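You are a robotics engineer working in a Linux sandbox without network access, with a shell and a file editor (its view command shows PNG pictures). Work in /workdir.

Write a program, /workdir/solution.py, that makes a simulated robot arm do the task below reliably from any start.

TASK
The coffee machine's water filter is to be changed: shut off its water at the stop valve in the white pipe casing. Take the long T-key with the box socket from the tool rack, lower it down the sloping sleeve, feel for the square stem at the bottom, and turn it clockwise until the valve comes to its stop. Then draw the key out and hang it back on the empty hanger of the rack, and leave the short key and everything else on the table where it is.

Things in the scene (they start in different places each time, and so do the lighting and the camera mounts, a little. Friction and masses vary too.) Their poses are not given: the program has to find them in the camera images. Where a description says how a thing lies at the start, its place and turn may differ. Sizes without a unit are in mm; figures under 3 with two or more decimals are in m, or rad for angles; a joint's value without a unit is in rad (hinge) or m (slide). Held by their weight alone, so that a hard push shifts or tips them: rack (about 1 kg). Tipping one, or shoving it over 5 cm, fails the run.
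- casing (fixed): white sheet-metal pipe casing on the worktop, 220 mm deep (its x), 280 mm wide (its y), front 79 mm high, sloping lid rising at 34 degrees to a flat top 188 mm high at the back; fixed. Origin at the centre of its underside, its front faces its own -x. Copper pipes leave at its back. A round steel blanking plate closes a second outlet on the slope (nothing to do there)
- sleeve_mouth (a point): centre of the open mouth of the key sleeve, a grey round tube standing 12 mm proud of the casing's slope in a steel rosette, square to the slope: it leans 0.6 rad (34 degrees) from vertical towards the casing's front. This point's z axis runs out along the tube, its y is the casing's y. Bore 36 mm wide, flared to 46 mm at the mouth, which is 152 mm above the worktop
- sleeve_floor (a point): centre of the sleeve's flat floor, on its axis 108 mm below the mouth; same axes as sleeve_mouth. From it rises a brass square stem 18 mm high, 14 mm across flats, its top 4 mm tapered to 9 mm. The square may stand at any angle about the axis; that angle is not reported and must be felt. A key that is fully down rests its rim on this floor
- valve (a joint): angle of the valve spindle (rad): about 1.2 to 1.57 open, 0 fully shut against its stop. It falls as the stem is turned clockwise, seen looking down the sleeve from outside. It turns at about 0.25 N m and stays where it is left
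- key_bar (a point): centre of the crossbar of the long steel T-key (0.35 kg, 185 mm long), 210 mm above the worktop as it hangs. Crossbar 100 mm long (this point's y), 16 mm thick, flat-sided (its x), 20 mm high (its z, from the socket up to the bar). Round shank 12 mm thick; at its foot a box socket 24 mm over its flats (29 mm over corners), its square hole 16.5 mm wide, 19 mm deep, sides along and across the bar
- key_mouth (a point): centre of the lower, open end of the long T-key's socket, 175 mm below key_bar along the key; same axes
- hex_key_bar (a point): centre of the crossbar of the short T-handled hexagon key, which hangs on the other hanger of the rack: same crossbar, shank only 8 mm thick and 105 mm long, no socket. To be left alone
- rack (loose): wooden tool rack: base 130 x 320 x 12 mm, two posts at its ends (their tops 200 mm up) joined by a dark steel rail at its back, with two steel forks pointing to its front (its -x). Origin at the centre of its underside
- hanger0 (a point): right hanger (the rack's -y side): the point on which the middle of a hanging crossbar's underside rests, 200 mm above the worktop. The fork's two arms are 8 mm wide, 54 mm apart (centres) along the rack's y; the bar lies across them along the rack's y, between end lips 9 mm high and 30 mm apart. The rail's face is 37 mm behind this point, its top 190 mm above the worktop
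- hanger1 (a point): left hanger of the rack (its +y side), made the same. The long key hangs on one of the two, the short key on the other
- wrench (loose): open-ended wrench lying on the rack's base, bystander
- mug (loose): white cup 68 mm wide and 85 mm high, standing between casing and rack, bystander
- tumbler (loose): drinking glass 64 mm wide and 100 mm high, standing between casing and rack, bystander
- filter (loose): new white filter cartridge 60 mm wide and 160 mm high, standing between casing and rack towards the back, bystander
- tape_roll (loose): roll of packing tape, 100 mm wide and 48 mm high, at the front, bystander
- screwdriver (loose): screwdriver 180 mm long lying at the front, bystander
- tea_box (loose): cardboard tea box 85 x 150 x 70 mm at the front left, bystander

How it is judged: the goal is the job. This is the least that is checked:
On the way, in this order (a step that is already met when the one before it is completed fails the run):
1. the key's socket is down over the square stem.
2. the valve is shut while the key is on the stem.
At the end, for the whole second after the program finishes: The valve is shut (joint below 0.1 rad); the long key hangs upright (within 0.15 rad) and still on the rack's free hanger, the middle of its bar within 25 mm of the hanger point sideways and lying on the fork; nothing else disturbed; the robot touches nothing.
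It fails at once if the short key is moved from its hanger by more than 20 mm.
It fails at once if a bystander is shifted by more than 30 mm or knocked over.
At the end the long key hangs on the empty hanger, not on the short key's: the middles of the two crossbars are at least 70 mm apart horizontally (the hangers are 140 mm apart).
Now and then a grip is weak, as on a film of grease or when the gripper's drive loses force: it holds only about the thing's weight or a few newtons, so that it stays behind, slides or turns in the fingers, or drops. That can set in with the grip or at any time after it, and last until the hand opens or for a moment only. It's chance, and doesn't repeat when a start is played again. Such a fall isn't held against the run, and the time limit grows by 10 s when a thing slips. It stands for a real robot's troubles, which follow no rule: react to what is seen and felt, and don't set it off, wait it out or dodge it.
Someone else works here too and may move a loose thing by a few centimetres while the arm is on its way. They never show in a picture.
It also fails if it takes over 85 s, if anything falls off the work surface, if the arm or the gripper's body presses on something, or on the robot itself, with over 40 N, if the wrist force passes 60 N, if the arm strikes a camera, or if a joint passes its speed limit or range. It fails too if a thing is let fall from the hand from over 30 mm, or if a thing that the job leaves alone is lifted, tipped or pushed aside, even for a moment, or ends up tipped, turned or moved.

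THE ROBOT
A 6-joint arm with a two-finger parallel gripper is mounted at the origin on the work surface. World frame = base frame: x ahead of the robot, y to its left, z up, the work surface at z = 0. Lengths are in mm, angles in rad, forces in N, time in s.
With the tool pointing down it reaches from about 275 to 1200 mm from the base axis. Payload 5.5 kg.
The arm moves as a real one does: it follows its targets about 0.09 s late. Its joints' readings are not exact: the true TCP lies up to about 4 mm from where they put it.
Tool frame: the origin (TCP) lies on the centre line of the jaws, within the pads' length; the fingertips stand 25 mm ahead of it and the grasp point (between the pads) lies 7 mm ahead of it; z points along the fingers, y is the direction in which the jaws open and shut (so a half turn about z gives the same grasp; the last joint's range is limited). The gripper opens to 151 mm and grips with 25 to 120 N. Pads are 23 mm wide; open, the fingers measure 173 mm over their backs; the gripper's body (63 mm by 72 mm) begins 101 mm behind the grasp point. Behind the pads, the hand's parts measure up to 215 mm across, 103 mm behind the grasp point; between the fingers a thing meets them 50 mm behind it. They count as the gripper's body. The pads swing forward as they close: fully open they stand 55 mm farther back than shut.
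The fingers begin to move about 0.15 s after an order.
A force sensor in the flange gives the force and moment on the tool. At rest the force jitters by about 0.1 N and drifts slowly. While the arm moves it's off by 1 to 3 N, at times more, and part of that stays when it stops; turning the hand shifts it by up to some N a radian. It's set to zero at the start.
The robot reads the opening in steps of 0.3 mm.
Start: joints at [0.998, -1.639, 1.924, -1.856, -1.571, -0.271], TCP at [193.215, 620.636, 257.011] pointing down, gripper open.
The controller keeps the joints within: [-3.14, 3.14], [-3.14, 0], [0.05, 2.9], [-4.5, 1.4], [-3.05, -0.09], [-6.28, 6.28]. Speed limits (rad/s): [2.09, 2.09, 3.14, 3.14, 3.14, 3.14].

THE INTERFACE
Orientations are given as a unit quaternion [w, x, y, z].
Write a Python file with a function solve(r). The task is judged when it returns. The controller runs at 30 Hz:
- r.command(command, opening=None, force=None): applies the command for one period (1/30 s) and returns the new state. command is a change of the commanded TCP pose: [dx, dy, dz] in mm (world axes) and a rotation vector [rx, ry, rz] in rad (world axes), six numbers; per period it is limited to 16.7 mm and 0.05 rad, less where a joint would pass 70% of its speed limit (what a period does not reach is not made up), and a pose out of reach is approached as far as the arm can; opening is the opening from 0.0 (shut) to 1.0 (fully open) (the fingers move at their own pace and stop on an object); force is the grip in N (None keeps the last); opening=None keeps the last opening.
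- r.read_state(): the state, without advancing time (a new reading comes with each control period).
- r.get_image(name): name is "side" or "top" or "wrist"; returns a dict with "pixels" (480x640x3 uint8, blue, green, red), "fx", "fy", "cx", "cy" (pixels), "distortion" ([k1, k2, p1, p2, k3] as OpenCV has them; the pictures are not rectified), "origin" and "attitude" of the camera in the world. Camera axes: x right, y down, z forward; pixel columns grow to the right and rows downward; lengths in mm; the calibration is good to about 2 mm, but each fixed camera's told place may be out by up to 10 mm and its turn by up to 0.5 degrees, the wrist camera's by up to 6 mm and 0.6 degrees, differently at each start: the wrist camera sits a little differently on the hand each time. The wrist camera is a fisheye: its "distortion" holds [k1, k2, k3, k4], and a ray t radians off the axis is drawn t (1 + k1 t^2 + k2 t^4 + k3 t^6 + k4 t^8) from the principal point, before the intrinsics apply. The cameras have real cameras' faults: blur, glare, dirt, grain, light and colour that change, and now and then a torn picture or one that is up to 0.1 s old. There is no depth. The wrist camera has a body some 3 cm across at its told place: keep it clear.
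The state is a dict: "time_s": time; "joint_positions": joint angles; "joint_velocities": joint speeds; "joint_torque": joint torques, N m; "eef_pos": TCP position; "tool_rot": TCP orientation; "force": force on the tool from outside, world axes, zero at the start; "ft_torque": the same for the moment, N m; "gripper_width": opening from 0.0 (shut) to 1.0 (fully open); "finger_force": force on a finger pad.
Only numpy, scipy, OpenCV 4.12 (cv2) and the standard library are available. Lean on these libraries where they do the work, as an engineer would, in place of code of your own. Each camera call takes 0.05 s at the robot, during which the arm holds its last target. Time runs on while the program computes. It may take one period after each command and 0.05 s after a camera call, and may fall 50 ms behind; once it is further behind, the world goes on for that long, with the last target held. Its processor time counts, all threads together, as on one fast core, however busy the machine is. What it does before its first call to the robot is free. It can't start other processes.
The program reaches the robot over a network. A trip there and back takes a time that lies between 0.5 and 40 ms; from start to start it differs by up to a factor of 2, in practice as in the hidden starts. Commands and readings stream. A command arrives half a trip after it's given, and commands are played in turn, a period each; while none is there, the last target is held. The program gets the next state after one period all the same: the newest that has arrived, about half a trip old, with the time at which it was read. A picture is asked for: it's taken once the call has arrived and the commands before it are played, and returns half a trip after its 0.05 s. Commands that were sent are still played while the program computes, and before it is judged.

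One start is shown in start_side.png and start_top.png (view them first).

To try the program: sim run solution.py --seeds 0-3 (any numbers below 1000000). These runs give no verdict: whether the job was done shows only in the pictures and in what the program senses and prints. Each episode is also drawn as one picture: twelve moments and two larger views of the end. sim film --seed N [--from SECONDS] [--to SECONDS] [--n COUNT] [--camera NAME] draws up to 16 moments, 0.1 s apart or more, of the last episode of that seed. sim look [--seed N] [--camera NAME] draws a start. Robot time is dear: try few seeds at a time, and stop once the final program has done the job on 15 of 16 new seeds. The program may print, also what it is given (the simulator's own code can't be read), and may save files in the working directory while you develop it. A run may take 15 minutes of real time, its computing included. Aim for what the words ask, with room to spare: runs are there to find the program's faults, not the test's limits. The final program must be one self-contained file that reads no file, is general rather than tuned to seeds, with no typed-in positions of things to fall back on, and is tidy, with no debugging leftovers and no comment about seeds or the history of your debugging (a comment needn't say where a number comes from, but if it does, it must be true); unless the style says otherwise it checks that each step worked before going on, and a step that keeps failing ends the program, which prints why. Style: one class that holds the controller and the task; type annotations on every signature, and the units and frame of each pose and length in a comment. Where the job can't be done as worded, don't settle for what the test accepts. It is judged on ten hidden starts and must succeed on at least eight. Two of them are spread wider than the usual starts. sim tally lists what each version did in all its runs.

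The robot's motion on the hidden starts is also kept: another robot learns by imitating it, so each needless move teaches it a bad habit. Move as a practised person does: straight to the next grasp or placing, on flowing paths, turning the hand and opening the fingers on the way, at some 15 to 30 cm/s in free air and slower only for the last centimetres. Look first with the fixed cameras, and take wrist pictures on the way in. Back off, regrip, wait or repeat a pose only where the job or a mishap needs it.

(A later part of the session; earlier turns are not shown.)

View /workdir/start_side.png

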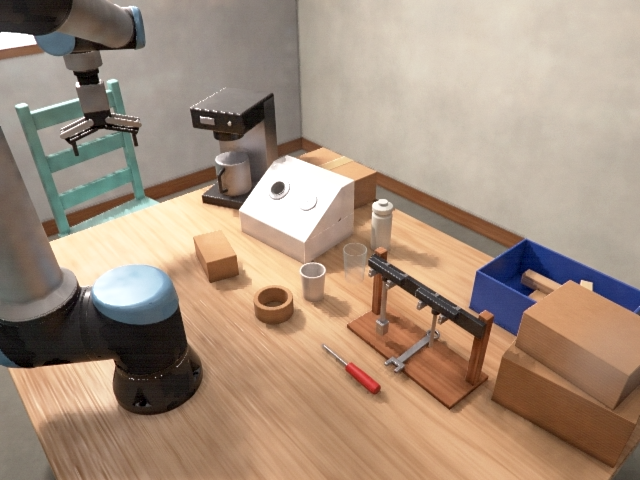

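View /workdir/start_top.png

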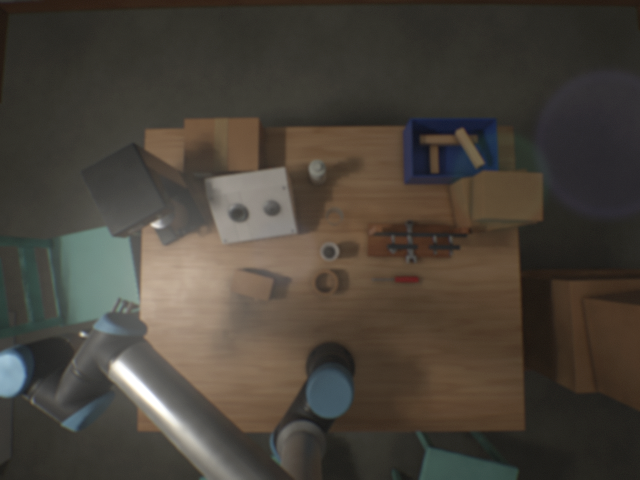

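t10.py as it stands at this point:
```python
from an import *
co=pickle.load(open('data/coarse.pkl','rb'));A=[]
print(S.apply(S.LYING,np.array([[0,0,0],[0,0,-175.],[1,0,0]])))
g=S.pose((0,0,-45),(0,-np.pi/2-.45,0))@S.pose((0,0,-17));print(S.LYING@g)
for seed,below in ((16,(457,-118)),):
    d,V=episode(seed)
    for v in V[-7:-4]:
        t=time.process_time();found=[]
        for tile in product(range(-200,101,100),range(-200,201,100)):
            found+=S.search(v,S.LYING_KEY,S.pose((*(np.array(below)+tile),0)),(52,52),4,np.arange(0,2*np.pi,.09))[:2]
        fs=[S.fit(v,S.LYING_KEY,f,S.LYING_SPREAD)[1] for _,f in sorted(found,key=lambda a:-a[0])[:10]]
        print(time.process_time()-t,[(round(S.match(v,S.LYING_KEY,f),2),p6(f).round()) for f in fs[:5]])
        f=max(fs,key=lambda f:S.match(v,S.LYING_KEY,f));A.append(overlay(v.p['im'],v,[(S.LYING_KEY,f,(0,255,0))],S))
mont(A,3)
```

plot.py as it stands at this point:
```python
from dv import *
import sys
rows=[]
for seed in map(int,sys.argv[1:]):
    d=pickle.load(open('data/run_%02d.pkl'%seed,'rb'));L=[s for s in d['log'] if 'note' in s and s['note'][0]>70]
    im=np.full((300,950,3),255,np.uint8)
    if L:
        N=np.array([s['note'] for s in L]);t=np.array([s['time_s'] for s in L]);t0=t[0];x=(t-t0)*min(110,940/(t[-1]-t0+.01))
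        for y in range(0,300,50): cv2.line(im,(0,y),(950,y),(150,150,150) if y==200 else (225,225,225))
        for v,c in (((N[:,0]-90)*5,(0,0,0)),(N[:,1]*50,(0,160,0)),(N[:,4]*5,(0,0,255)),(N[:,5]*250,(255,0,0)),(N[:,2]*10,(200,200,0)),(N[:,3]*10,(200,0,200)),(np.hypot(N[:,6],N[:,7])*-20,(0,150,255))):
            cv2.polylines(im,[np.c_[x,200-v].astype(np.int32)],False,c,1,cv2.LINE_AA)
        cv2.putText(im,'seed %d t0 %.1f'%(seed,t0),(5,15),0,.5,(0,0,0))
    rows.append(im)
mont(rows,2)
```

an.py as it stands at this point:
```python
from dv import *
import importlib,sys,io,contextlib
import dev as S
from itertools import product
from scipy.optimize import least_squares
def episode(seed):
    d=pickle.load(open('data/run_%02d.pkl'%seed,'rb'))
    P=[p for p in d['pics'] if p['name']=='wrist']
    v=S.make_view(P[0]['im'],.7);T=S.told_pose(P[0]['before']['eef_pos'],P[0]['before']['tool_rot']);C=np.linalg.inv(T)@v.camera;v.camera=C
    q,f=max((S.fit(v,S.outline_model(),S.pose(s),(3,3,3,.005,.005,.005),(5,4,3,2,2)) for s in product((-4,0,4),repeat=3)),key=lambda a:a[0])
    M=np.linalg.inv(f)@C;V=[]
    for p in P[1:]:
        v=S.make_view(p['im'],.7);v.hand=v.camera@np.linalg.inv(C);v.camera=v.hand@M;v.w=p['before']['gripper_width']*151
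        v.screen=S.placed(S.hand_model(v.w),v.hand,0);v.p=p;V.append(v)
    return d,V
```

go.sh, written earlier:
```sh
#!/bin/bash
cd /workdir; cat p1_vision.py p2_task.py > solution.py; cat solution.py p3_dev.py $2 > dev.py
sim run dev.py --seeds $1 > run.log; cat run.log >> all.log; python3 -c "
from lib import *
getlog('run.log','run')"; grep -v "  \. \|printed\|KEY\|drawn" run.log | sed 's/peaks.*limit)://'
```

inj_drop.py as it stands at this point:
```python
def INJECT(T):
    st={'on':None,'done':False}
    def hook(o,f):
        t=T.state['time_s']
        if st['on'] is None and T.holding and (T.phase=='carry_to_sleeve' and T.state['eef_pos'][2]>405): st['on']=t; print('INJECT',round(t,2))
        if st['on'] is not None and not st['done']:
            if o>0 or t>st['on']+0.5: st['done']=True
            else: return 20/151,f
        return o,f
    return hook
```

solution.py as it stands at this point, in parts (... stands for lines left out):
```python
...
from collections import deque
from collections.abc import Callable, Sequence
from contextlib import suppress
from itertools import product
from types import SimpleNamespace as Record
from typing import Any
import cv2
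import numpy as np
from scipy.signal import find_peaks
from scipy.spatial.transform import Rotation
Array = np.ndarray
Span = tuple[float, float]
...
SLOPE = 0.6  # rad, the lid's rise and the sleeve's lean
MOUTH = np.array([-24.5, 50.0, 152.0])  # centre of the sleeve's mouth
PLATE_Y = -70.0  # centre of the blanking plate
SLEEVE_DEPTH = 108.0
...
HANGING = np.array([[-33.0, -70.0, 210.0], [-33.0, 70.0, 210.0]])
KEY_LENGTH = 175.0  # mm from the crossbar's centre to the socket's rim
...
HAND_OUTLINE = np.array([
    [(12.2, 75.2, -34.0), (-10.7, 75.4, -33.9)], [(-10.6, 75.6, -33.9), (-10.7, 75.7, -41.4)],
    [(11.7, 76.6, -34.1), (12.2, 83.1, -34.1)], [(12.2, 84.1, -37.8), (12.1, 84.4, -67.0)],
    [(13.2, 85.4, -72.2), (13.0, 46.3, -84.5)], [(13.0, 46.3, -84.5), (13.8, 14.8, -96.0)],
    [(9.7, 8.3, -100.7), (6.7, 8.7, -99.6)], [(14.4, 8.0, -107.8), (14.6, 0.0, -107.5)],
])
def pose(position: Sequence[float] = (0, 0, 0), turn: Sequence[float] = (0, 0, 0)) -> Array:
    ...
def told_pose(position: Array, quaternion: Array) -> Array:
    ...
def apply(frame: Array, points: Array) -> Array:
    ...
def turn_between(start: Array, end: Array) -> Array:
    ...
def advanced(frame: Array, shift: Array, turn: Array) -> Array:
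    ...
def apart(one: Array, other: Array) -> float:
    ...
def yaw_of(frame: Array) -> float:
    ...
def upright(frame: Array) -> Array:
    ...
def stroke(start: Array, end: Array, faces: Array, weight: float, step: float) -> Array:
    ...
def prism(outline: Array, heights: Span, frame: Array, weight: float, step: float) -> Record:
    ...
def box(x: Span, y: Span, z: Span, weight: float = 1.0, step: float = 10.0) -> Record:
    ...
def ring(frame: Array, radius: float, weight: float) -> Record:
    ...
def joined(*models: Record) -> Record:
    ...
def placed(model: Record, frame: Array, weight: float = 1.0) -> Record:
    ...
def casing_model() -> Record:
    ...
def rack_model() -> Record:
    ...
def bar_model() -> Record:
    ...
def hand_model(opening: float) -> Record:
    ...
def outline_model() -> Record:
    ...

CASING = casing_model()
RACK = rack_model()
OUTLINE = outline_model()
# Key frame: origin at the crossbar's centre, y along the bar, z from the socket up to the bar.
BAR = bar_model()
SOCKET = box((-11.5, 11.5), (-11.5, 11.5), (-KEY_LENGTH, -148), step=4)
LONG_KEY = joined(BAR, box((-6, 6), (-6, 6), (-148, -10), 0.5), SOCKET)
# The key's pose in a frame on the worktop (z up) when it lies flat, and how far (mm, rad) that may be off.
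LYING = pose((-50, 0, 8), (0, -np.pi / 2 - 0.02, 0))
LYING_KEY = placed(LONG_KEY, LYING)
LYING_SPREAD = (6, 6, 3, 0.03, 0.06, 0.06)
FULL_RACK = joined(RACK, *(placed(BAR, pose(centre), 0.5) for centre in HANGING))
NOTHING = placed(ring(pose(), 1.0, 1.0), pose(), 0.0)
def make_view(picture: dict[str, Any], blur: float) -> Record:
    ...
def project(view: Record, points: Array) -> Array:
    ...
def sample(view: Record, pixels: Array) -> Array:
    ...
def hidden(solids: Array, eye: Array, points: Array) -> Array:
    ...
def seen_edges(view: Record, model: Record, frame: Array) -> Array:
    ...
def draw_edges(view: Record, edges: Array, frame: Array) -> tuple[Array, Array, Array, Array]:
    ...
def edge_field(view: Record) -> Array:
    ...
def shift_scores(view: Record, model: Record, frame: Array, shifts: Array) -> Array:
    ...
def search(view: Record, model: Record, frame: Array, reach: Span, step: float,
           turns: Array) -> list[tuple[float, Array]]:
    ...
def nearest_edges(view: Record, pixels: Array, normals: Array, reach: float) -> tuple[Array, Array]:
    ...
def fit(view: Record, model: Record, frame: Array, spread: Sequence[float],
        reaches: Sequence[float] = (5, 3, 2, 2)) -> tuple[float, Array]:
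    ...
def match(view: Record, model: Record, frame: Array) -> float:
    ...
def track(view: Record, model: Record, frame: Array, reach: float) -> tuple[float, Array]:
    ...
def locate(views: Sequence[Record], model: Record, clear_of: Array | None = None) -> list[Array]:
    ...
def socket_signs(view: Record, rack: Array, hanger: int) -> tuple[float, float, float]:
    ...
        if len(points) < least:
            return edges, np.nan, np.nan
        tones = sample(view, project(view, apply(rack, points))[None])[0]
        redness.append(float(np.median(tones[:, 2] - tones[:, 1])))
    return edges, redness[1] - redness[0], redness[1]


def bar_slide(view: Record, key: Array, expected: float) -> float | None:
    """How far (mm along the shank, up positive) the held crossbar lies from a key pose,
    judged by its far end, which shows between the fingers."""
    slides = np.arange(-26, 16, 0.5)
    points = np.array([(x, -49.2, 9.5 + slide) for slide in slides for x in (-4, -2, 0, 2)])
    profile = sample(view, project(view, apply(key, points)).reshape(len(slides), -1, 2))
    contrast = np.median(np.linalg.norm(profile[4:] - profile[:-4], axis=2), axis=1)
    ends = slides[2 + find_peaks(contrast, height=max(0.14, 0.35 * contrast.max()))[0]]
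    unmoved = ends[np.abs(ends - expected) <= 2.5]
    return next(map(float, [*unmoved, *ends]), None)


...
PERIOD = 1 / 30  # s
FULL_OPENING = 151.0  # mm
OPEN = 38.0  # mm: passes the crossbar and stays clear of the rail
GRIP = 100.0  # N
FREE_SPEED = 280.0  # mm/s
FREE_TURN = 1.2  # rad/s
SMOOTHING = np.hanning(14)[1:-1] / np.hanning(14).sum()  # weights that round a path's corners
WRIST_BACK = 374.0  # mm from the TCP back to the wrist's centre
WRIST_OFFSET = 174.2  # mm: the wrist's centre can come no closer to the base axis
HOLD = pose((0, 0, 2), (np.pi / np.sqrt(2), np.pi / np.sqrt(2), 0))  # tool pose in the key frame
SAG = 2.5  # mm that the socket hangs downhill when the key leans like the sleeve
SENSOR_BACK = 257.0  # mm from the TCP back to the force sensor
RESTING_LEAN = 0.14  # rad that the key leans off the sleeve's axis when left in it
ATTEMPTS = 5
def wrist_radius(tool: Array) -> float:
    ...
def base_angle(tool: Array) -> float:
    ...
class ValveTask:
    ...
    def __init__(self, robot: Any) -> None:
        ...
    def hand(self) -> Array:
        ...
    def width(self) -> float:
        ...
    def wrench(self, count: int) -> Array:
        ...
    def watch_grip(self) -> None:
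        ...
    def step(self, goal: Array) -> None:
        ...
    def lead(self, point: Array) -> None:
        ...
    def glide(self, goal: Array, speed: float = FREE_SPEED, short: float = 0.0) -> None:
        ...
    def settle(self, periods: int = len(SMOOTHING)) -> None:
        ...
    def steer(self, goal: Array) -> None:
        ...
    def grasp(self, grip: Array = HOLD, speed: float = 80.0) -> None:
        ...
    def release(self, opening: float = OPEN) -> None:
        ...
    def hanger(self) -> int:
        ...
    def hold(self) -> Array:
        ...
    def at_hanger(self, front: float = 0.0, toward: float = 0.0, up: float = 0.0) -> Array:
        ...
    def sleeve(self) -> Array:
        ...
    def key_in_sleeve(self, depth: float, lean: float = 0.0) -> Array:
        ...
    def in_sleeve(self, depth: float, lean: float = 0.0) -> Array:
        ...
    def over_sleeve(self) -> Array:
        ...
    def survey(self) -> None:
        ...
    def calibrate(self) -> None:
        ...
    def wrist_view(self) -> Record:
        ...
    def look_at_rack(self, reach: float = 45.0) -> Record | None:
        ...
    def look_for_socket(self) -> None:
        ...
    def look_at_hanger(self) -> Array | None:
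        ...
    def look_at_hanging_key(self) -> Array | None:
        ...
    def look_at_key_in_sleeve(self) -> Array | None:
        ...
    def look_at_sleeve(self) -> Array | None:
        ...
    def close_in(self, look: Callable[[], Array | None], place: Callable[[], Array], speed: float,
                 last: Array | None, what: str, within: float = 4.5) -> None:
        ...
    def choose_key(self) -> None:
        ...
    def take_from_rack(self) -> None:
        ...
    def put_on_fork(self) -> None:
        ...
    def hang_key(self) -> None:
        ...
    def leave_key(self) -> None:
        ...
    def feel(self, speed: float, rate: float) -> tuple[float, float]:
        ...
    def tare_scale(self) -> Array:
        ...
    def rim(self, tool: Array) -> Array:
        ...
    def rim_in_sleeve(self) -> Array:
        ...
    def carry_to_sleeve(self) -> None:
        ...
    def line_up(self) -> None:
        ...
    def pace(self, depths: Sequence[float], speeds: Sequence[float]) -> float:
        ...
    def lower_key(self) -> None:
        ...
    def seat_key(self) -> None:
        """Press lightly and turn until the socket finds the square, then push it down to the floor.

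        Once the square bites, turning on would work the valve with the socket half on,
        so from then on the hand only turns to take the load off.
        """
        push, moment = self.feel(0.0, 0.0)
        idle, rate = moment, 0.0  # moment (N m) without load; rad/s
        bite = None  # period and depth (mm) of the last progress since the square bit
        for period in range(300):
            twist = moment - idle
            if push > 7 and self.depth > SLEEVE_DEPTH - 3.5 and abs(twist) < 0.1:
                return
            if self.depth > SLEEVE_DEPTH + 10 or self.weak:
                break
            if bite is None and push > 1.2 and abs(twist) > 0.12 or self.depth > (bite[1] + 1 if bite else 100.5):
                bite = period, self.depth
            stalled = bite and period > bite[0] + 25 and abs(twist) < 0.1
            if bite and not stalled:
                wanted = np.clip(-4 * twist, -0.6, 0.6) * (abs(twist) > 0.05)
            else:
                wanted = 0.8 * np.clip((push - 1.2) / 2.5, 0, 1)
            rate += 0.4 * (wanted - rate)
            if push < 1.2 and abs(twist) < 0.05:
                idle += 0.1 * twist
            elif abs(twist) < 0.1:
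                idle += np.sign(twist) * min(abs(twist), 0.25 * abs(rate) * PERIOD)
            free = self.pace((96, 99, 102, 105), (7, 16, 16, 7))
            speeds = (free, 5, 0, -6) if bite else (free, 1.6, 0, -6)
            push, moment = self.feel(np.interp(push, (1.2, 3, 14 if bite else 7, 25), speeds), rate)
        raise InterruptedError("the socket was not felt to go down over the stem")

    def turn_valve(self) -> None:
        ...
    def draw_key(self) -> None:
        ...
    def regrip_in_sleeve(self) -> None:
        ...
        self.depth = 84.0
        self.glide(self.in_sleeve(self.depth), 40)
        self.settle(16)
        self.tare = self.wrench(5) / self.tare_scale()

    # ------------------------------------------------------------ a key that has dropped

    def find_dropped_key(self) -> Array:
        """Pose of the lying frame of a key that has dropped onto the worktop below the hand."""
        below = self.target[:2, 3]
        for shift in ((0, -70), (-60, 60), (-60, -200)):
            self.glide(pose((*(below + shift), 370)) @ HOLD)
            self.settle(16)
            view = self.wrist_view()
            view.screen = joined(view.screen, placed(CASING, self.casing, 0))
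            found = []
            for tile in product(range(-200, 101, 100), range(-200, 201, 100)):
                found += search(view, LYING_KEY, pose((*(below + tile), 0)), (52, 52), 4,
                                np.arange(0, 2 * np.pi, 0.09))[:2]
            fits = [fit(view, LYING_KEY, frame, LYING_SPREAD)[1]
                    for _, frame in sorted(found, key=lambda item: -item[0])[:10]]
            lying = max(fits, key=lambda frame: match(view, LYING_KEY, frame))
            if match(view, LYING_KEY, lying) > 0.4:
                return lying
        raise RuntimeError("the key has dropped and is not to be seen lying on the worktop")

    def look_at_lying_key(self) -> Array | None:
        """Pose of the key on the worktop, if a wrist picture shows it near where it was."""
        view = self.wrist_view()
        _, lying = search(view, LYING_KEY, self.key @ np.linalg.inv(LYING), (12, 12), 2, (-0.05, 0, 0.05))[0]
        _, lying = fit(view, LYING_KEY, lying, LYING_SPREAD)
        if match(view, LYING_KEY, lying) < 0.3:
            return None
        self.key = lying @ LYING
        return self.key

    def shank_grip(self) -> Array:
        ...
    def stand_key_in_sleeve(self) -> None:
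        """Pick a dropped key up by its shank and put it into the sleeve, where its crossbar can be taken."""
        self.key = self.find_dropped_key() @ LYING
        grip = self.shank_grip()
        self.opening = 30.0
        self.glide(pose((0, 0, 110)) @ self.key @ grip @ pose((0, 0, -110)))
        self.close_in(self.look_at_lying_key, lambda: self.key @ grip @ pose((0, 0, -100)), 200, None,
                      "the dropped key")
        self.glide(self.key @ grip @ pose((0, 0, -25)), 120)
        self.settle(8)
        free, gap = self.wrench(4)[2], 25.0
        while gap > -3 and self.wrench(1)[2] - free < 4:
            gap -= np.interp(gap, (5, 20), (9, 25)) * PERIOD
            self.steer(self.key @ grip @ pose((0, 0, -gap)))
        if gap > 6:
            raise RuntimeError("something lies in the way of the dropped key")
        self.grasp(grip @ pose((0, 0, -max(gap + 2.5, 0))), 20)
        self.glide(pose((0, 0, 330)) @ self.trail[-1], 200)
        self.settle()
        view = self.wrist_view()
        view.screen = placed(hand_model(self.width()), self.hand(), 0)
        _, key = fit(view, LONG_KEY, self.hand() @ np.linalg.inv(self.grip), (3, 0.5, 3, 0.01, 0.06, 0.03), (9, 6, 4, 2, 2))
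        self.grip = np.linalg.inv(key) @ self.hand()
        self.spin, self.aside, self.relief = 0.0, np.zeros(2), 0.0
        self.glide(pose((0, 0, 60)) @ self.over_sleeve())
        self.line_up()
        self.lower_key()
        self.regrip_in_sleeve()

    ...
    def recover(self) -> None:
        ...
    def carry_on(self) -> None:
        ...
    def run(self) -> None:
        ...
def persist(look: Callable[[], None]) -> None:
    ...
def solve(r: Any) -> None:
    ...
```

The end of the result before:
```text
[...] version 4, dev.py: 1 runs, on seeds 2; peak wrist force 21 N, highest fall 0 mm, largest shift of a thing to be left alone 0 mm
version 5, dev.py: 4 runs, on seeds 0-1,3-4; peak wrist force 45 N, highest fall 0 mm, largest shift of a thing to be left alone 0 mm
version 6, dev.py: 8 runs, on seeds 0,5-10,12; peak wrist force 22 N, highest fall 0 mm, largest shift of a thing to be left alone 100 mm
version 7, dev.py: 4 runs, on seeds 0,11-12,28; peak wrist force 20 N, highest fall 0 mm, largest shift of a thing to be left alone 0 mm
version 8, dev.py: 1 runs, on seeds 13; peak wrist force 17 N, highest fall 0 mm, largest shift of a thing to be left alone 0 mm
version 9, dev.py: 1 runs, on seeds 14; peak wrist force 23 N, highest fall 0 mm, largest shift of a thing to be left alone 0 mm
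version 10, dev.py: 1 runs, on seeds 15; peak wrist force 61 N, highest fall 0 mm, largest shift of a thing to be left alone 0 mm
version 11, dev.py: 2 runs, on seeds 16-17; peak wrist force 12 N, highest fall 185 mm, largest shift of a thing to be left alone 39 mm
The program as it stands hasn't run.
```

```bash
cd /workdir && ./go.sh 13,18,19
```

```bash
cd /workdir && OPENBLAS_NUM_THREADS=1 python3 t10.py
```

```text
seed 13: ran (27.32 s, 0.57 s of it while the program computed)
   {'wrist_N': 27.61, 'joint_speed': 0.42}
    4.19 chosen -1.63
    6.34 grasp 11.78 102.65
    10.92 mouth slide 0.0 relief 0.0
    15.78 seated 109.94 -0.01 [ 0.54 -0.71] 
    18.35 shut 1.36 [ 1.34 -2.72]
    25.09 put 0.17
    25.93 left [ 0.73 -0.62] drift [-0.21  0.16  0.43]
    Done: the valve is at its stop and the key is back on its hanger.
seed 18: ran (28.02 s, 0.78 s of it while the program computed)
   {'wrist_N': 20.69, 'joint_speed': 0.44}
    4.28 chosen 1.14
    6.45 grasp 12.06 101.75
    11.07 mouth slide 0.0 relief 0.0
    16.07 seated 109.55 0.43 [ 0.2  -0.01] 
    19.04 shut 2.16 [-0.68  1.37]
    25.80 put -0.82
    26.63 left [0.03 0.38] drift [-0.2   0.16  0.32]
    Done: the valve is at its stop and the key is back on its hanger.
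seed 19: ran (25.66 s, 0.44 s of it while the program computed)
   {'wrist_N': 21.79, 'joint_speed': 0.45}
    3.79 chosen 1.25
    5.85 grasp 11.78 102.32
    10.40 mouth slide 0.0 relief 0.0
    14.43 seated 105.59 0.11 [0.2  0.08] 
    17.07 shut 1.71 [ 0.61 -0.5 ]
    23.44 put 1.17
    24.27 left [-0.05 -1.15] drift [-0.22  0.13  0.31]
    Done: the valve is at its stop and the key is back on its hanger.
3 run
```

```text
[[-50.      0.      8.   ]
 [124.965   0.     11.5  ]
 [-50.02    0.      9.   ]]
[[ -0.892   0.      0.453 -12.708]
 [  0.      1.      0.      0.   ]
 [ -0.453   0.     -0.892  24.057]
 [  0.      0.      0.      1.   ]]
0.8941276930000001 [(0.51, array([ 513., -259.,    0.,   -0.,    1.,  103.])), (0.48, array([ 517., -258.,   -0.,    0.,    0.,  106.])), (0.53, array([ 248., -160.,   -3.,    0.,   -6.,  -30.])), (0.36, array([ 580., -345.,    1.,    0.,   -3.,  -74.])), (0.47, array([ 500., -261.,   -1.,   -1.,   -1.,   97.]))]
0.8557328889999998 [(0.38, array([ 576., -346.,    1.,    0.,   -3.,  -74.])), (0.43, array([ 511., -261.,    0.,   -1.,   -0.,  103.])), (0.44, array([ 592., -342.,    1.,   -0.,   -2.,  -75.])), (0.55, array([546., 130.,  -0.,   0.,  -0.,  67.])), (0.43, array([ 511., -261.,    0.,   -1.,   -0.,  103.]))]
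0.8865609229999998 [(0.53, array([399.,  83.,   0.,  -0.,   0., 176.])), (0.17, array([351.,  52.,  -1.,  -0.,  -3.,  11.])), (0.44, array([ 511., -261.,    0.,   -0.,    0.,  103.])), (0.08, array([479.,  37.,  -0.,   0.,  -2., 171.])), (0.44, array([ 511., -261.,    0.,   -0.,    0.,  103.]))]
```

```bash
cd /workdir && cp pics/a.png pics/b.png; python3 plot.py 13 18 19
```

View /workdir/pics/a.png

View /workdir/pics/b.png

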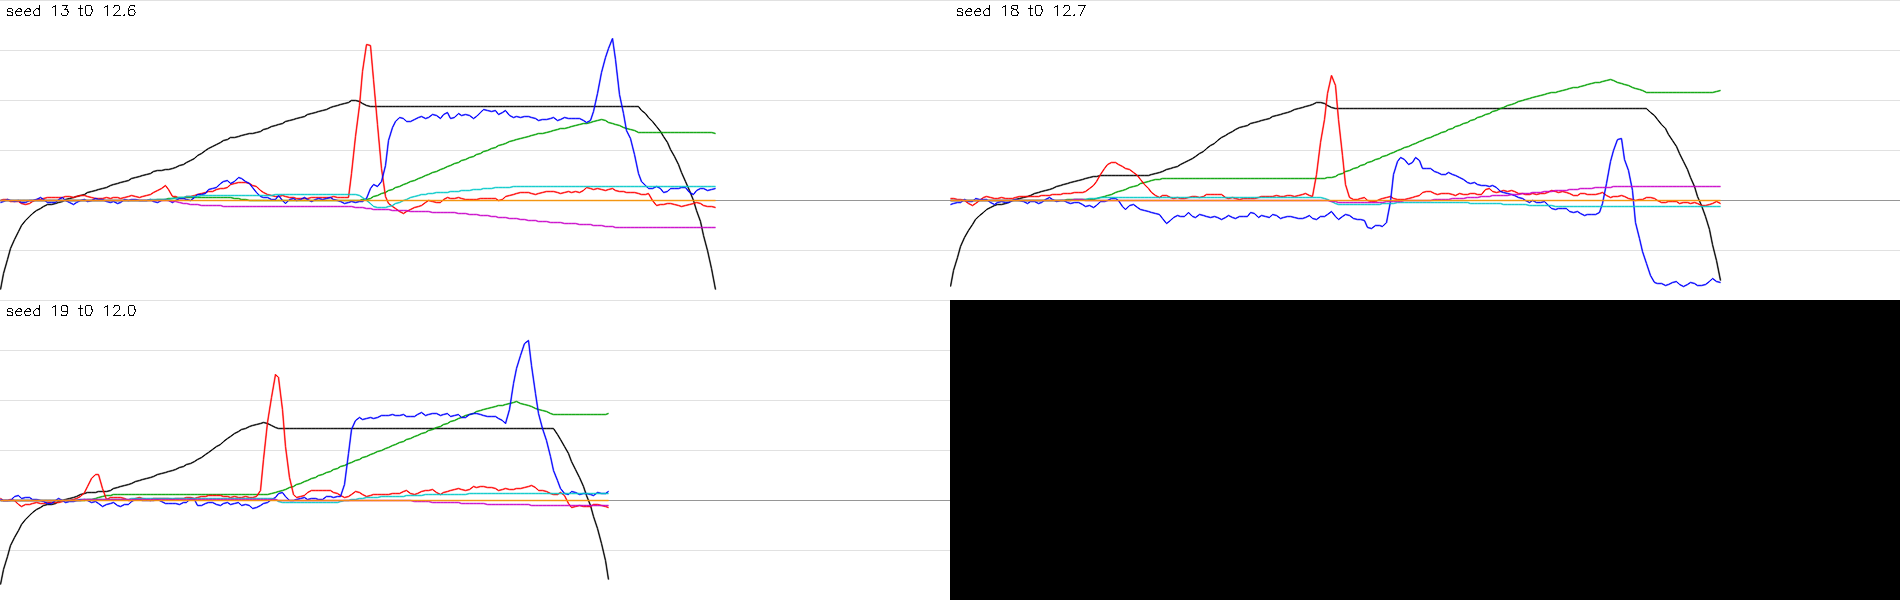

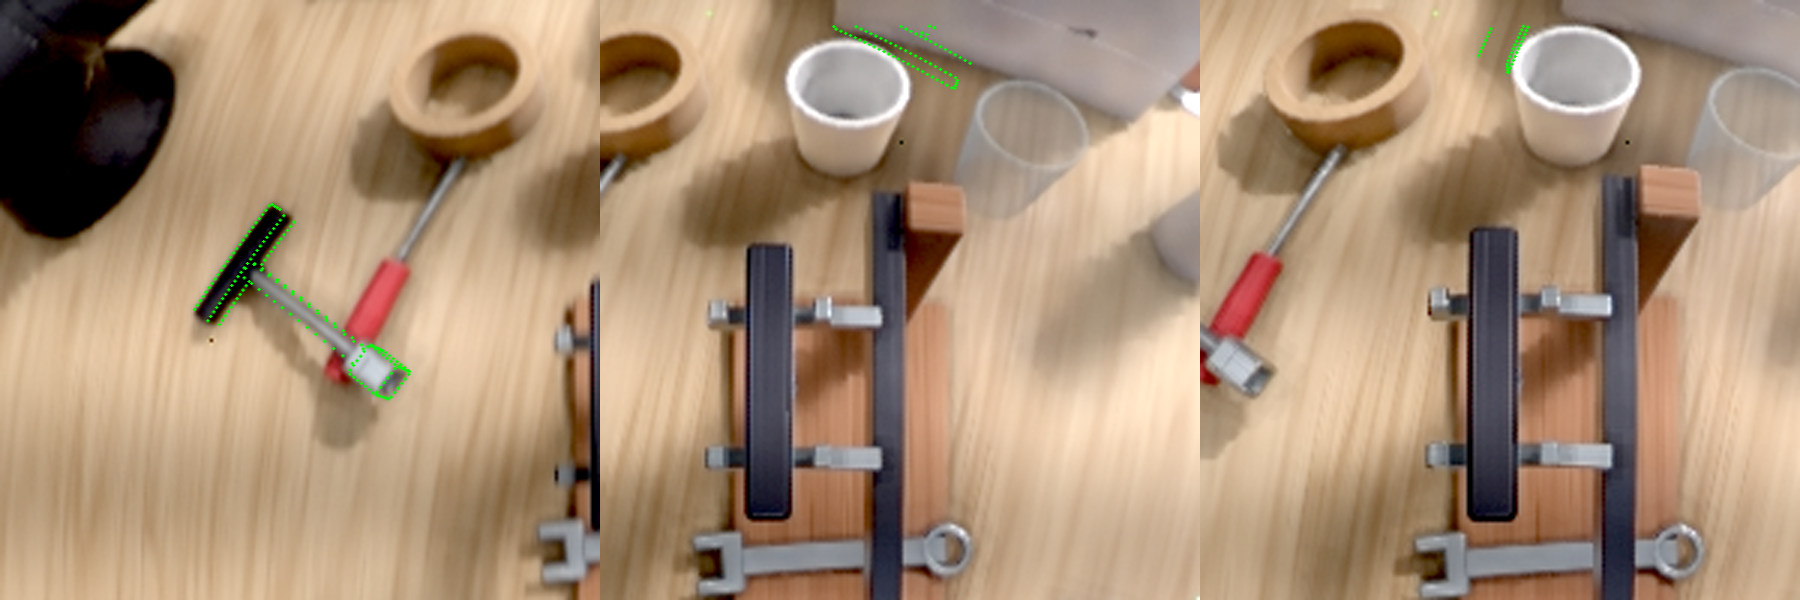

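```bash
cd /workdir && python3 - <<'E'
s=open('p2_task.py').read()
s=s.replace("self.depth > SLEEVE_DEPTH - 3.5 and abs(twist)","self.depth > SLEEVE_DEPTH - 5 and abs(twist)")
s=s.replace('''def bar_slide(view''','''def dark_bar(view: Record, key: Array) -> bool:
    """Whether the picture shows a dark crossbar against a lighter ground at a key pose."""
    points = apply(key, np.array([(4, y, z) for z in (0, 24, -24) for y in range(-40, 41, 10)]))
    bar, *beside = sample(view, project(view, points).reshape(3, -1, 2)).mean(axis=2)
    return bool(np.percentile(np.min(beside, axis=0) - bar, 35) > 0.35)


def find_lying_key(view: Record, around: Array) -> Array | None:
    """Pose of a key lying on the worktop within 250 mm of a place (mm, world x and y), if it shows."""
    found = []
    for tile in product(range(-200, 201, 100), repeat=2):
        best = search(view, LYING_KEY, pose((*(around + tile), 0)), (52, 52), 4, np.arange(0, 2 * np.pi, 0.09))
        found += [fit(view, LYING_KEY, frame, LYING_SPREAD)[1] @ LYING
                  for score, frame in best[:5] if score > 0.2 and dark_bar(view, frame @ LYING)]
    scores = [min(match(view, part, key) for part in (BAR, SHANK)) for key in found]
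    return found[np.argmax(scores)] if max(scores, default=0) > 0.25 else None


def bar_slide(view''')
a=s.index('    def find_dropped_key'); b=s.index('    def look_at_lying_key')
s=s[:a]+'''    def find_dropped_key(self) -> Array:
        """Pose of a key that has dropped onto the worktop below the hand."""
        below = self.target[:2, 3] - (60, 0)
        for shift in ((0, -50), (-40, 90), (-40, -190)):
            self.glide(pose((*(below + shift), 370)) @ HOLD)
            self.settle(16)
            view = self.wrist_view()
            view.screen = joined(view.screen, placed(CASING, self.casing, 0), placed(FULL_RACK, self.rack, 0))
            key = find_lying_key(view, below + shift)
            if key is not None:
                return key
        raise RuntimeError("the key has dropped and is not to be seen lying on the worktop")

'''+s[b:]
s=s.replace("self.key = self.find_dropped_key() @ LYING","self.key = self.find_dropped_key()")
open('p2_task.py','w').write(s)
s=open('p1_vision.py').read()
s=s.replace("LONG_KEY = joined(BAR, box((-6, 6), (-6, 6), (-148, -10), 0.5), SOCKET)","SHANK = joined(box((-6, 6), (-6, 6), (-148, -10), 0.5), SOCKET)\nLONG_KEY = joined(BAR, SHANK)")
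open('p1_vision.py','w').write(s)
E
cat p1_vision.py p2_task.py > solution.py; cat solution.py p3_dev.py > dev.py
cat > t10.py <<'E'
from an import *
A=[]
for seed,below in ((16,(397,-168)),(17,(397,-168))):
    d,V=episode(seed)
    for v in V[-8:]:
        t=time.process_time();k=S.find_lying_key(v,np.array(below))
        print(seed,round(time.process_time()-t,2),v.hand[:3,3].round(),None if k is None else (p6(k@np.linalg.inv(S.LYING)).round(),[round(S.match(v,m,k),2) for m in (S.BAR,S.SHANK)]))
        if k is not None:A.append(overlay(v.p['im'],v,[(S.LONG_KEY,k,(0,255,0))],S))
mont(A,3)
E
OPENBLAS_NUM_THREADS=1 python3 t10.py
```

```text
16 0.98 [ 536. -370.  221.] None
16 1.05 [ 532. -350.  297.] (array([ 248., -160.,   -3.,   -0.,   -5.,  -31.]), [0.69, 0.39])
16 1.09 [ 536. -370.  270.] (array([ 247., -158.,   -3.,    0.,   -6.,  -31.]), [0.71, 0.43])
16 1.04 [ 536. -370.  254.] (array([ 248., -158.,   -3.,    0.,   -6.,  -31.]), [0.69, 0.4])
16 0.97 [ 536. -370.  252.] (array([ 247., -158.,   -3.,    0.,   -6.,  -31.]), [0.75, 0.42])
16 1.0 [ 536. -370.  252.] (array([ 247., -158.,   -3.,    0.,   -6.,  -31.]), [0.73, 0.42])
16 1.04 [ 536. -370.  252.] (array([ 247., -158.,   -3.,    0.,   -6.,  -31.]), [0.78, 0.42])
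16 1.03 [ 536. -370.  252.] (array([ 247., -158.,   -3.,   -0.,   -5.,  -31.]), [0.74, 0.44])
17 0.77 [451. -72. 404.] None
17 0.57 [506.  59. 294.] None
17 0.53 [507.  75. 270.] None
17 0.52 [513.  70. 253.] None
17 0.51 [516.  66. 253.] None
17 0.53 [516.  66. 253.] None
17 0.54 [516.  66. 253.] None
17 0.53 [516.  66. 253.] None
```

```bash
cd /workdir && cat >> p3_dev.py <<'E'
for n in('find_dropped_key','look_at_lying_key'): _wrap(n,lambda s,o,n=n:_log(s,n,'None' if o is None else np.r_[o[:3,3],o[:3,2]]))
_wrap('line_up',lambda s,o:_log(s,'lined up',s.depth,s.grip[:3,3]))
E
./go.sh 16,17 inj_drop.py; ls -t pics | head -3
```

```text
seed 16: ran (29.27 s, 0.47 s of it while the program computed)
   {'wrist_N': 24.85, 'joint_speed': 0.44}
    4.61 chosen -1.7
    6.83 grasp 12.06 101.94
    12.05 lined up -9.83 [0. 0. 2.]
    12.05 mouth slide 0.0 relief 0.0
    17.42 seated 112.14 -0.07 [ 0.08 -1.97] 
    19.55 shut 1.08 [-2.11 -1.22]
    27.03 put -0.5
    27.87 left [1.59 2.32] drift [-0.18  0.2   0.41]
    Done: the valve is at its stop and the key is back on its hanger.
seed 17: ran (25.68 s, 0.47 s of it while the program computed)
   {'wrist_N': 20.98, 'joint_speed': 0.37}
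    2.99 chosen -1.06
    5.18 grasp 12.06 101.93
    9.03 lined up -9.7 [0. 0. 2.]
    9.03 mouth slide 0.0 relief 0.0
    14.43 seated 110.73 0.62 [-0.11 -0.76] 
    17.17 shut 2.23 [-1.03 -1.22]
    23.44 put -1.51
    24.27 left [-0.06 -1.38] drift [-0.26  0.04  0.47]
    Done: the valve is at its stop and the key is back on its hanger.
2 run
film_78_17.png
film_78_16.png
a.png
```

```bash
cd /workdir && sed -i "s/T.phase=='carry_to_sleeve'/T.phase in('carry_to_sleeve','line_up')/" inj_drop.py && ./go.sh 16,17 inj_drop.py; ls -t pics | head -3
```

```text
seed 16: ran (17.26 s, 1.45 s of it while the program computed)
   {'wrist_N': 16.21, 'joint_speed': 0.44}
    4.58 chosen -1.7
    6.81 grasp 12.34 101.77
    INJECT 8.53
    8.72 EVENT line_up [14.02 57.88] [ 451. -285.  412.]
    8.76 EVENT line_up [18.5  0. ] [ 451. -276.  412.]
    8.79 EVENT line_up [19.91  0.  ] [ 452. -266.  411.]
    9.26 EVENT line_up [18.5  0. ] [ 457. -137.  407.]
    9.29 EVENT line_up [13.74  0.  ] [ 457. -127.  407.]
    9.32 EVENT line_up [8.41 0.  ] [ 457. -118.  406.]
    9.36 EVENT line_up [3.08 0.  ] [ 457. -109.  406.]
    Mishap at 9.4 s: the key has left the fingers.
    10.96 find_dropped_key [312.92 -83.89   8.15   0.79  -0.62  -0.02]
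    13.52 look_at_lying_key [315.34 -84.44   5.56   0.78  -0.62  -0.06]
    13.93 look_at_lying_key [309.63 -94.22   5.13   0.74  -0.67  -0.07]
    14.36 look_at_lying_key [309.24 -94.47   5.06   0.73  -0.68  -0.07]
    Stopped something lies in the way of the dropped key
seed 17: ran (14.67 s, 1.48 s of it while the program computed)
   {'wrist_N': 32.29, 'joint_speed': 0.37}
    3.08 chosen -1.1
    5.17 grasp 12.06 101.6
    INJECT 6.89
    7.09 EVENT line_up [13.74 61.03] [430.   7. 411.]
    7.12 EVENT line_up [18.5  0. ] [433.  -2. 410.]
    7.16 EVENT line_up [19.91  0.  ] [435. -10. 409.]
    7.67 EVENT line_up [18.5  0. ] [ 464. -125.  399.]
    7.71 EVENT line_up [13.74  0.  ] [ 467. -134.  398.]
    7.74 EVENT line_up [8.41 0.  ] [ 469. -142.  397.]
    7.78 EVENT line_up [3.08 0.  ] [ 472. -151.  396.]
    Mishap at 7.8 s: the key has left the fingers.
    9.47 find_dropped_key [ 388.4  -245.28    8.19   -0.18   -0.98   -0.02]
    11.62 look_at_lying_key [ 383.37 -243.56    8.54   -0.12   -0.99   -0.01]
    12.05 look_at_lying_key [ 383.82 -245.71    9.91   -0.12   -0.99    0.  ]
    Stopped something lies in the way of the dropped key
2 run
film_80_17.png
film_80_16.png
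film_78_17.png
```

View /workdir/pics/film_80_17.png

View /workdir/pics/film_80_16.png

```bash
cd /workdir && cat show.py; python3 - <<'E'
import pickle,numpy as np
np.set_printoptions(suppress=True,precision=1,linewidth=200)
for s in(16,17):
    d=pickle.load(open('data/run_%02d.pkl'%s,'rb'))
    for l in d['log'][-70::3]: print(s,round(l['time_s'],2),np.array(l['eef_pos']),np.array(l['force']),round(l['gripper_width']*151))
E
```

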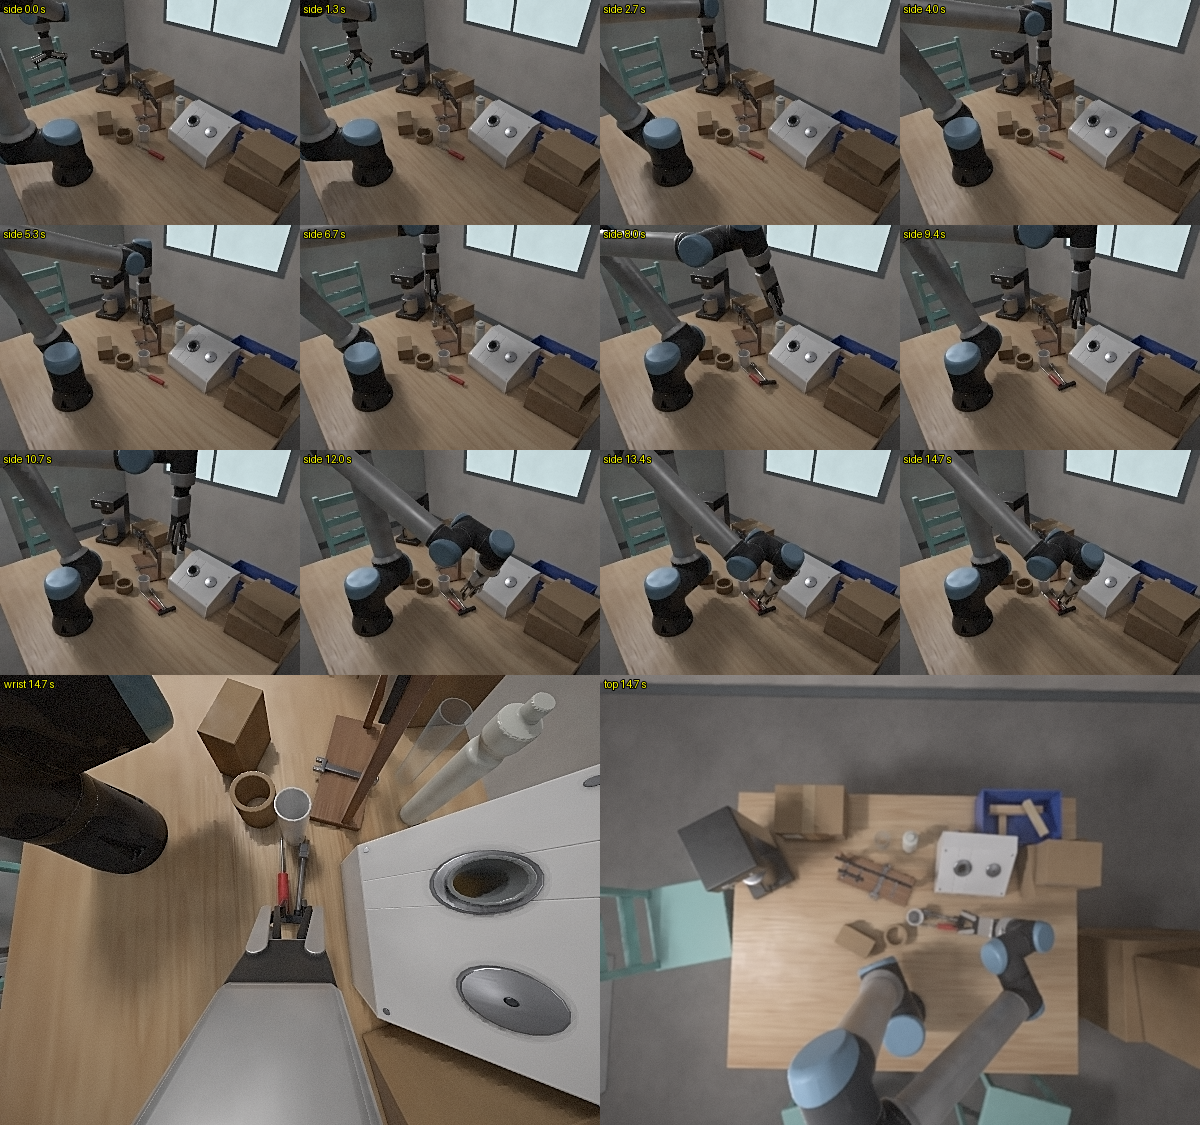

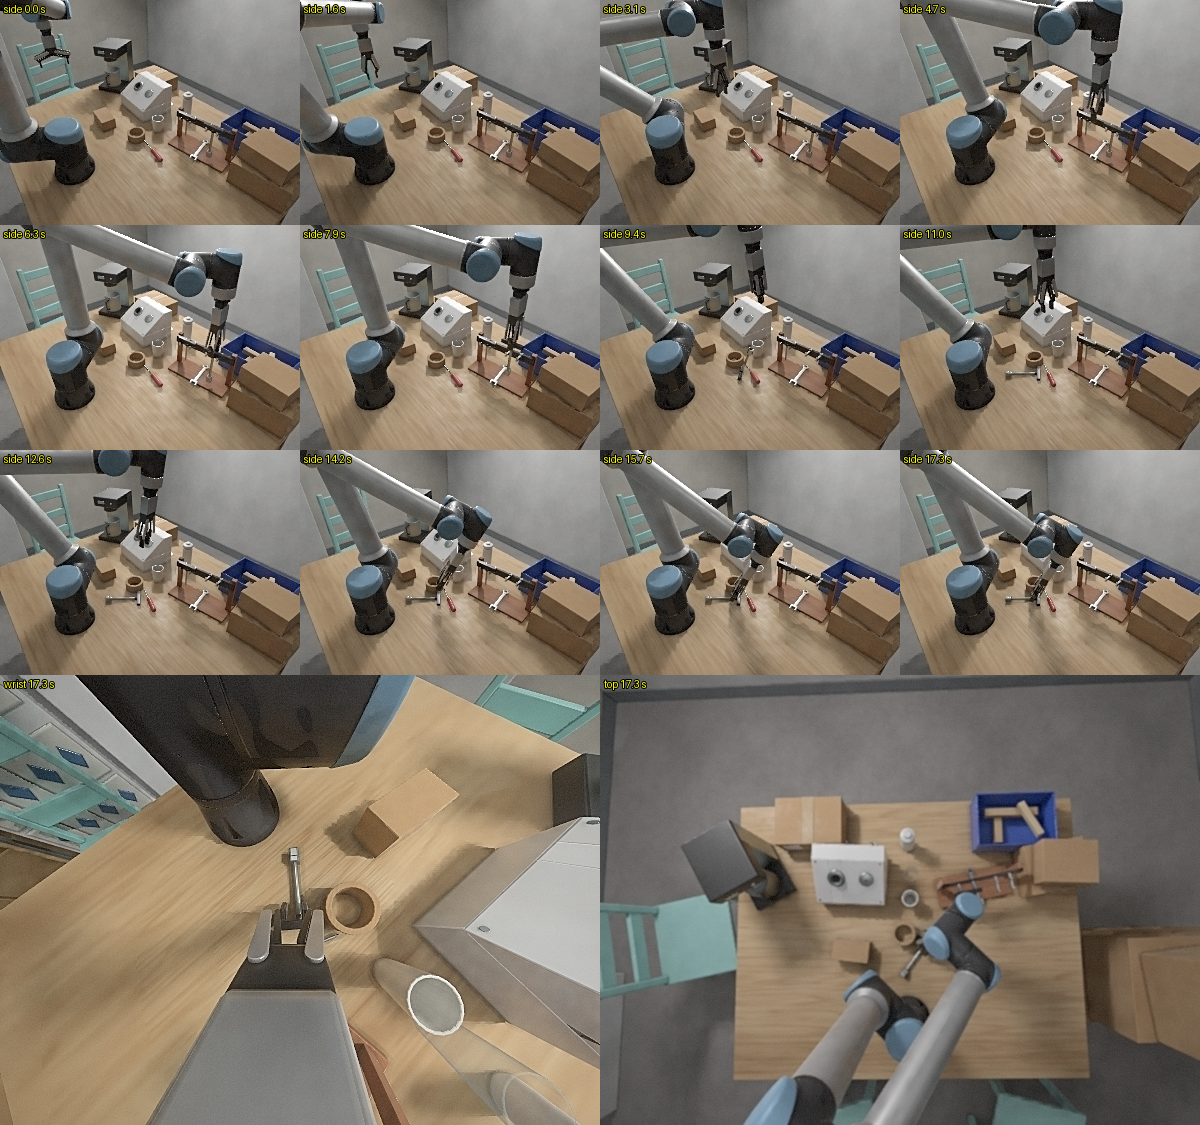

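```text
from dv import *
import sys
d=pickle.load(open('data/run_%02d.pkl'%int(sys.argv[1]),'rb'));t0,t1,k=map(float,sys.argv[2:5])
p=d['log'][0]['eef_pos'].copy();n=0
for s in d['log']:
    p+=s['cmd'][:3]
    if t0<=s['time_s']<=t1:
        n+=1
        if n%k==0:
            R=Rq(s['tool_rot'])
            print('%.2f'%s['time_s'],s['eef_pos'].round(1),'lag',((p-s['eef_pos'])@R).round(1),'F',(s['force']@R).round(1),'T',(s['ft_torque']@R).round(2),'w %.1f %.0f'%(s['gripper_width']*151,s['finger_force']),np.round(s.get('note',[]),2))
16 13.12 [332.5 -88.5 247.7] [ 2.9  3.6 -1.8] 30
16 13.22 [326.2 -90.3 230.4] [ 4.   3.1 -1.7] 30
16 13.32 [323.2 -90.8 211.7] [ 2.9  4.1 -2.4] 30
16 13.42 [322.1 -90.4 192.1] [ 3.4  3.8 -1.7] 30
16 13.52 [321.4 -90.  172.3] [ 3.7  4.1 -2. ] 30
16 13.7 [320.4 -89.1 148.2] [2.8 4.3 2.1] 30
16 13.8 [320.9 -89.3 133.5] [ 3.1  4.3 -2. ] 30
16 13.9 [322.  -89.2 119. ] [ 2.8  4.1 -2.2] 30
16 14.09 [325.1 -90.2 110.7] [ 3.1  4.2 -1.8] 30
16 14.19 [325.4 -90.7 110.4] [ 3.4  5.3 -1.6] 30
16 14.29 [324.6 -92.9 110.2] [ 3.2  5.  -2.3] 30
16 14.47 [321.9 -99.4 109.9] [ 2.6  3.7 -2.3] 30
16 14.57 [ 321.6 -100.1  109.8] [ 2.9  4.3 -2.1] 30
16 14.68 [ 320.9 -100.2  108.6] [ 3.2  4.3 -1.4] 30
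16 14.78 [319.  -98.6 104.1] [ 3.8  3.6 -1.7] 30
16 14.88 [315.3 -95.5  95.6] [ 3.6  3.7 -1. ] 30
16 14.97 [310.8 -91.7  85.5] [ 3.   3.4 -1.5] 30
16 15.07 [306.2 -87.9  75.2] [ 3.2  3.7 -1. ] 30
16 15.18 [301.7 -84.1  64.9] [ 2.9  4.3 -0.9] 30
16 15.28 [297.4 -80.5  55.1] [ 3.2  4.  -1.8] 30
16 15.38 [294.2 -77.9  48. ] [ 2.   4.4 -2.1] 30
16 15.47 [292.6 -76.5  44.4] [ 2.6  3.4 -2. ] 30
16 15.57 [291.6 -75.7  41.9] [ 3.3  3.9 -1.8] 30
16 15.68 [290.7 -75.1  39.8] [4.7 3.  5.4] 30
17 10.62 [ 425.4 -260.9  371.9] [-0.5  0.5  0.2] 38
17 10.72 [ 424.7 -260.8  369.2] [0.4 1.5 2.5] 32
17 10.82 [ 421.5 -260.4  357.8] [-0.3  1.5  3.6] 30
17 10.93 [ 415.4 -259.9  336.2] [-0.5  0.5  2.9] 30
17 11.03 [ 408.  -259.3  310.3] [0.1 1.  1.4] 30
17 11.12 [ 400.5 -258.7  284. ] [0.7 0.4 0.9] 30
17 11.22 [ 393.4 -258.1  258.1] [-1.2 -1.1  1.4] 30
17 11.32 [ 388.3 -257.4  233.7] [-0.3 -1.5  1.5] 30
17 11.43 [ 386.2 -256.7  212.1] [-0.7 -1.4  1.3] 30
17 11.53 [ 386.1 -255.9  192.1] [-0.7  0.4  2.1] 30
17 11.62 [ 386.3 -255.1  172.3] [-1.2 -1.   2. ] 30
17 11.82 [ 386.3 -253.8  148.2] [ 0.5 -0.3  5.9] 30
17 11.92 [ 386.3 -253.7  133.8] [0.7 0.6 1.6] 30
17 12.02 [ 384.6 -252.1  120.3] [-0.3 -0.3  1.2] 30
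17 12.2 [ 382.1 -250.7  113.8] [-0.1  0.   1.9] 30
17 12.3 [ 381.8 -250.7  113.6] [-0.2  0.2  2.7] 30
17 12.4 [ 382.  -249.8  111.6] [-0.7 -0.7  2.5] 30
17 12.5 [ 382.4 -246.9  105.5] [-0.8 -0.3  2.4] 30
17 12.6 [ 383.1 -242.4   96.1] [-1.4 -0.4  2.7] 30
17 12.7 [ 383.8 -237.4   85.7] [-0.4  0.3  2.1] 30
17 12.8 [ 384.6 -232.3   75.3] [0.  0.3 2.3] 30
17 12.9 [ 385.4 -227.4   64.9] [-0.1  0.2  2.4] 30
17 13.0 [ 386.  -222.8   55.6] [-0.4  0.1  1.4] 30
17 13.1 [ 386.4 -219.9   49.8] [-0.3 -1.3  9.8] 30
```

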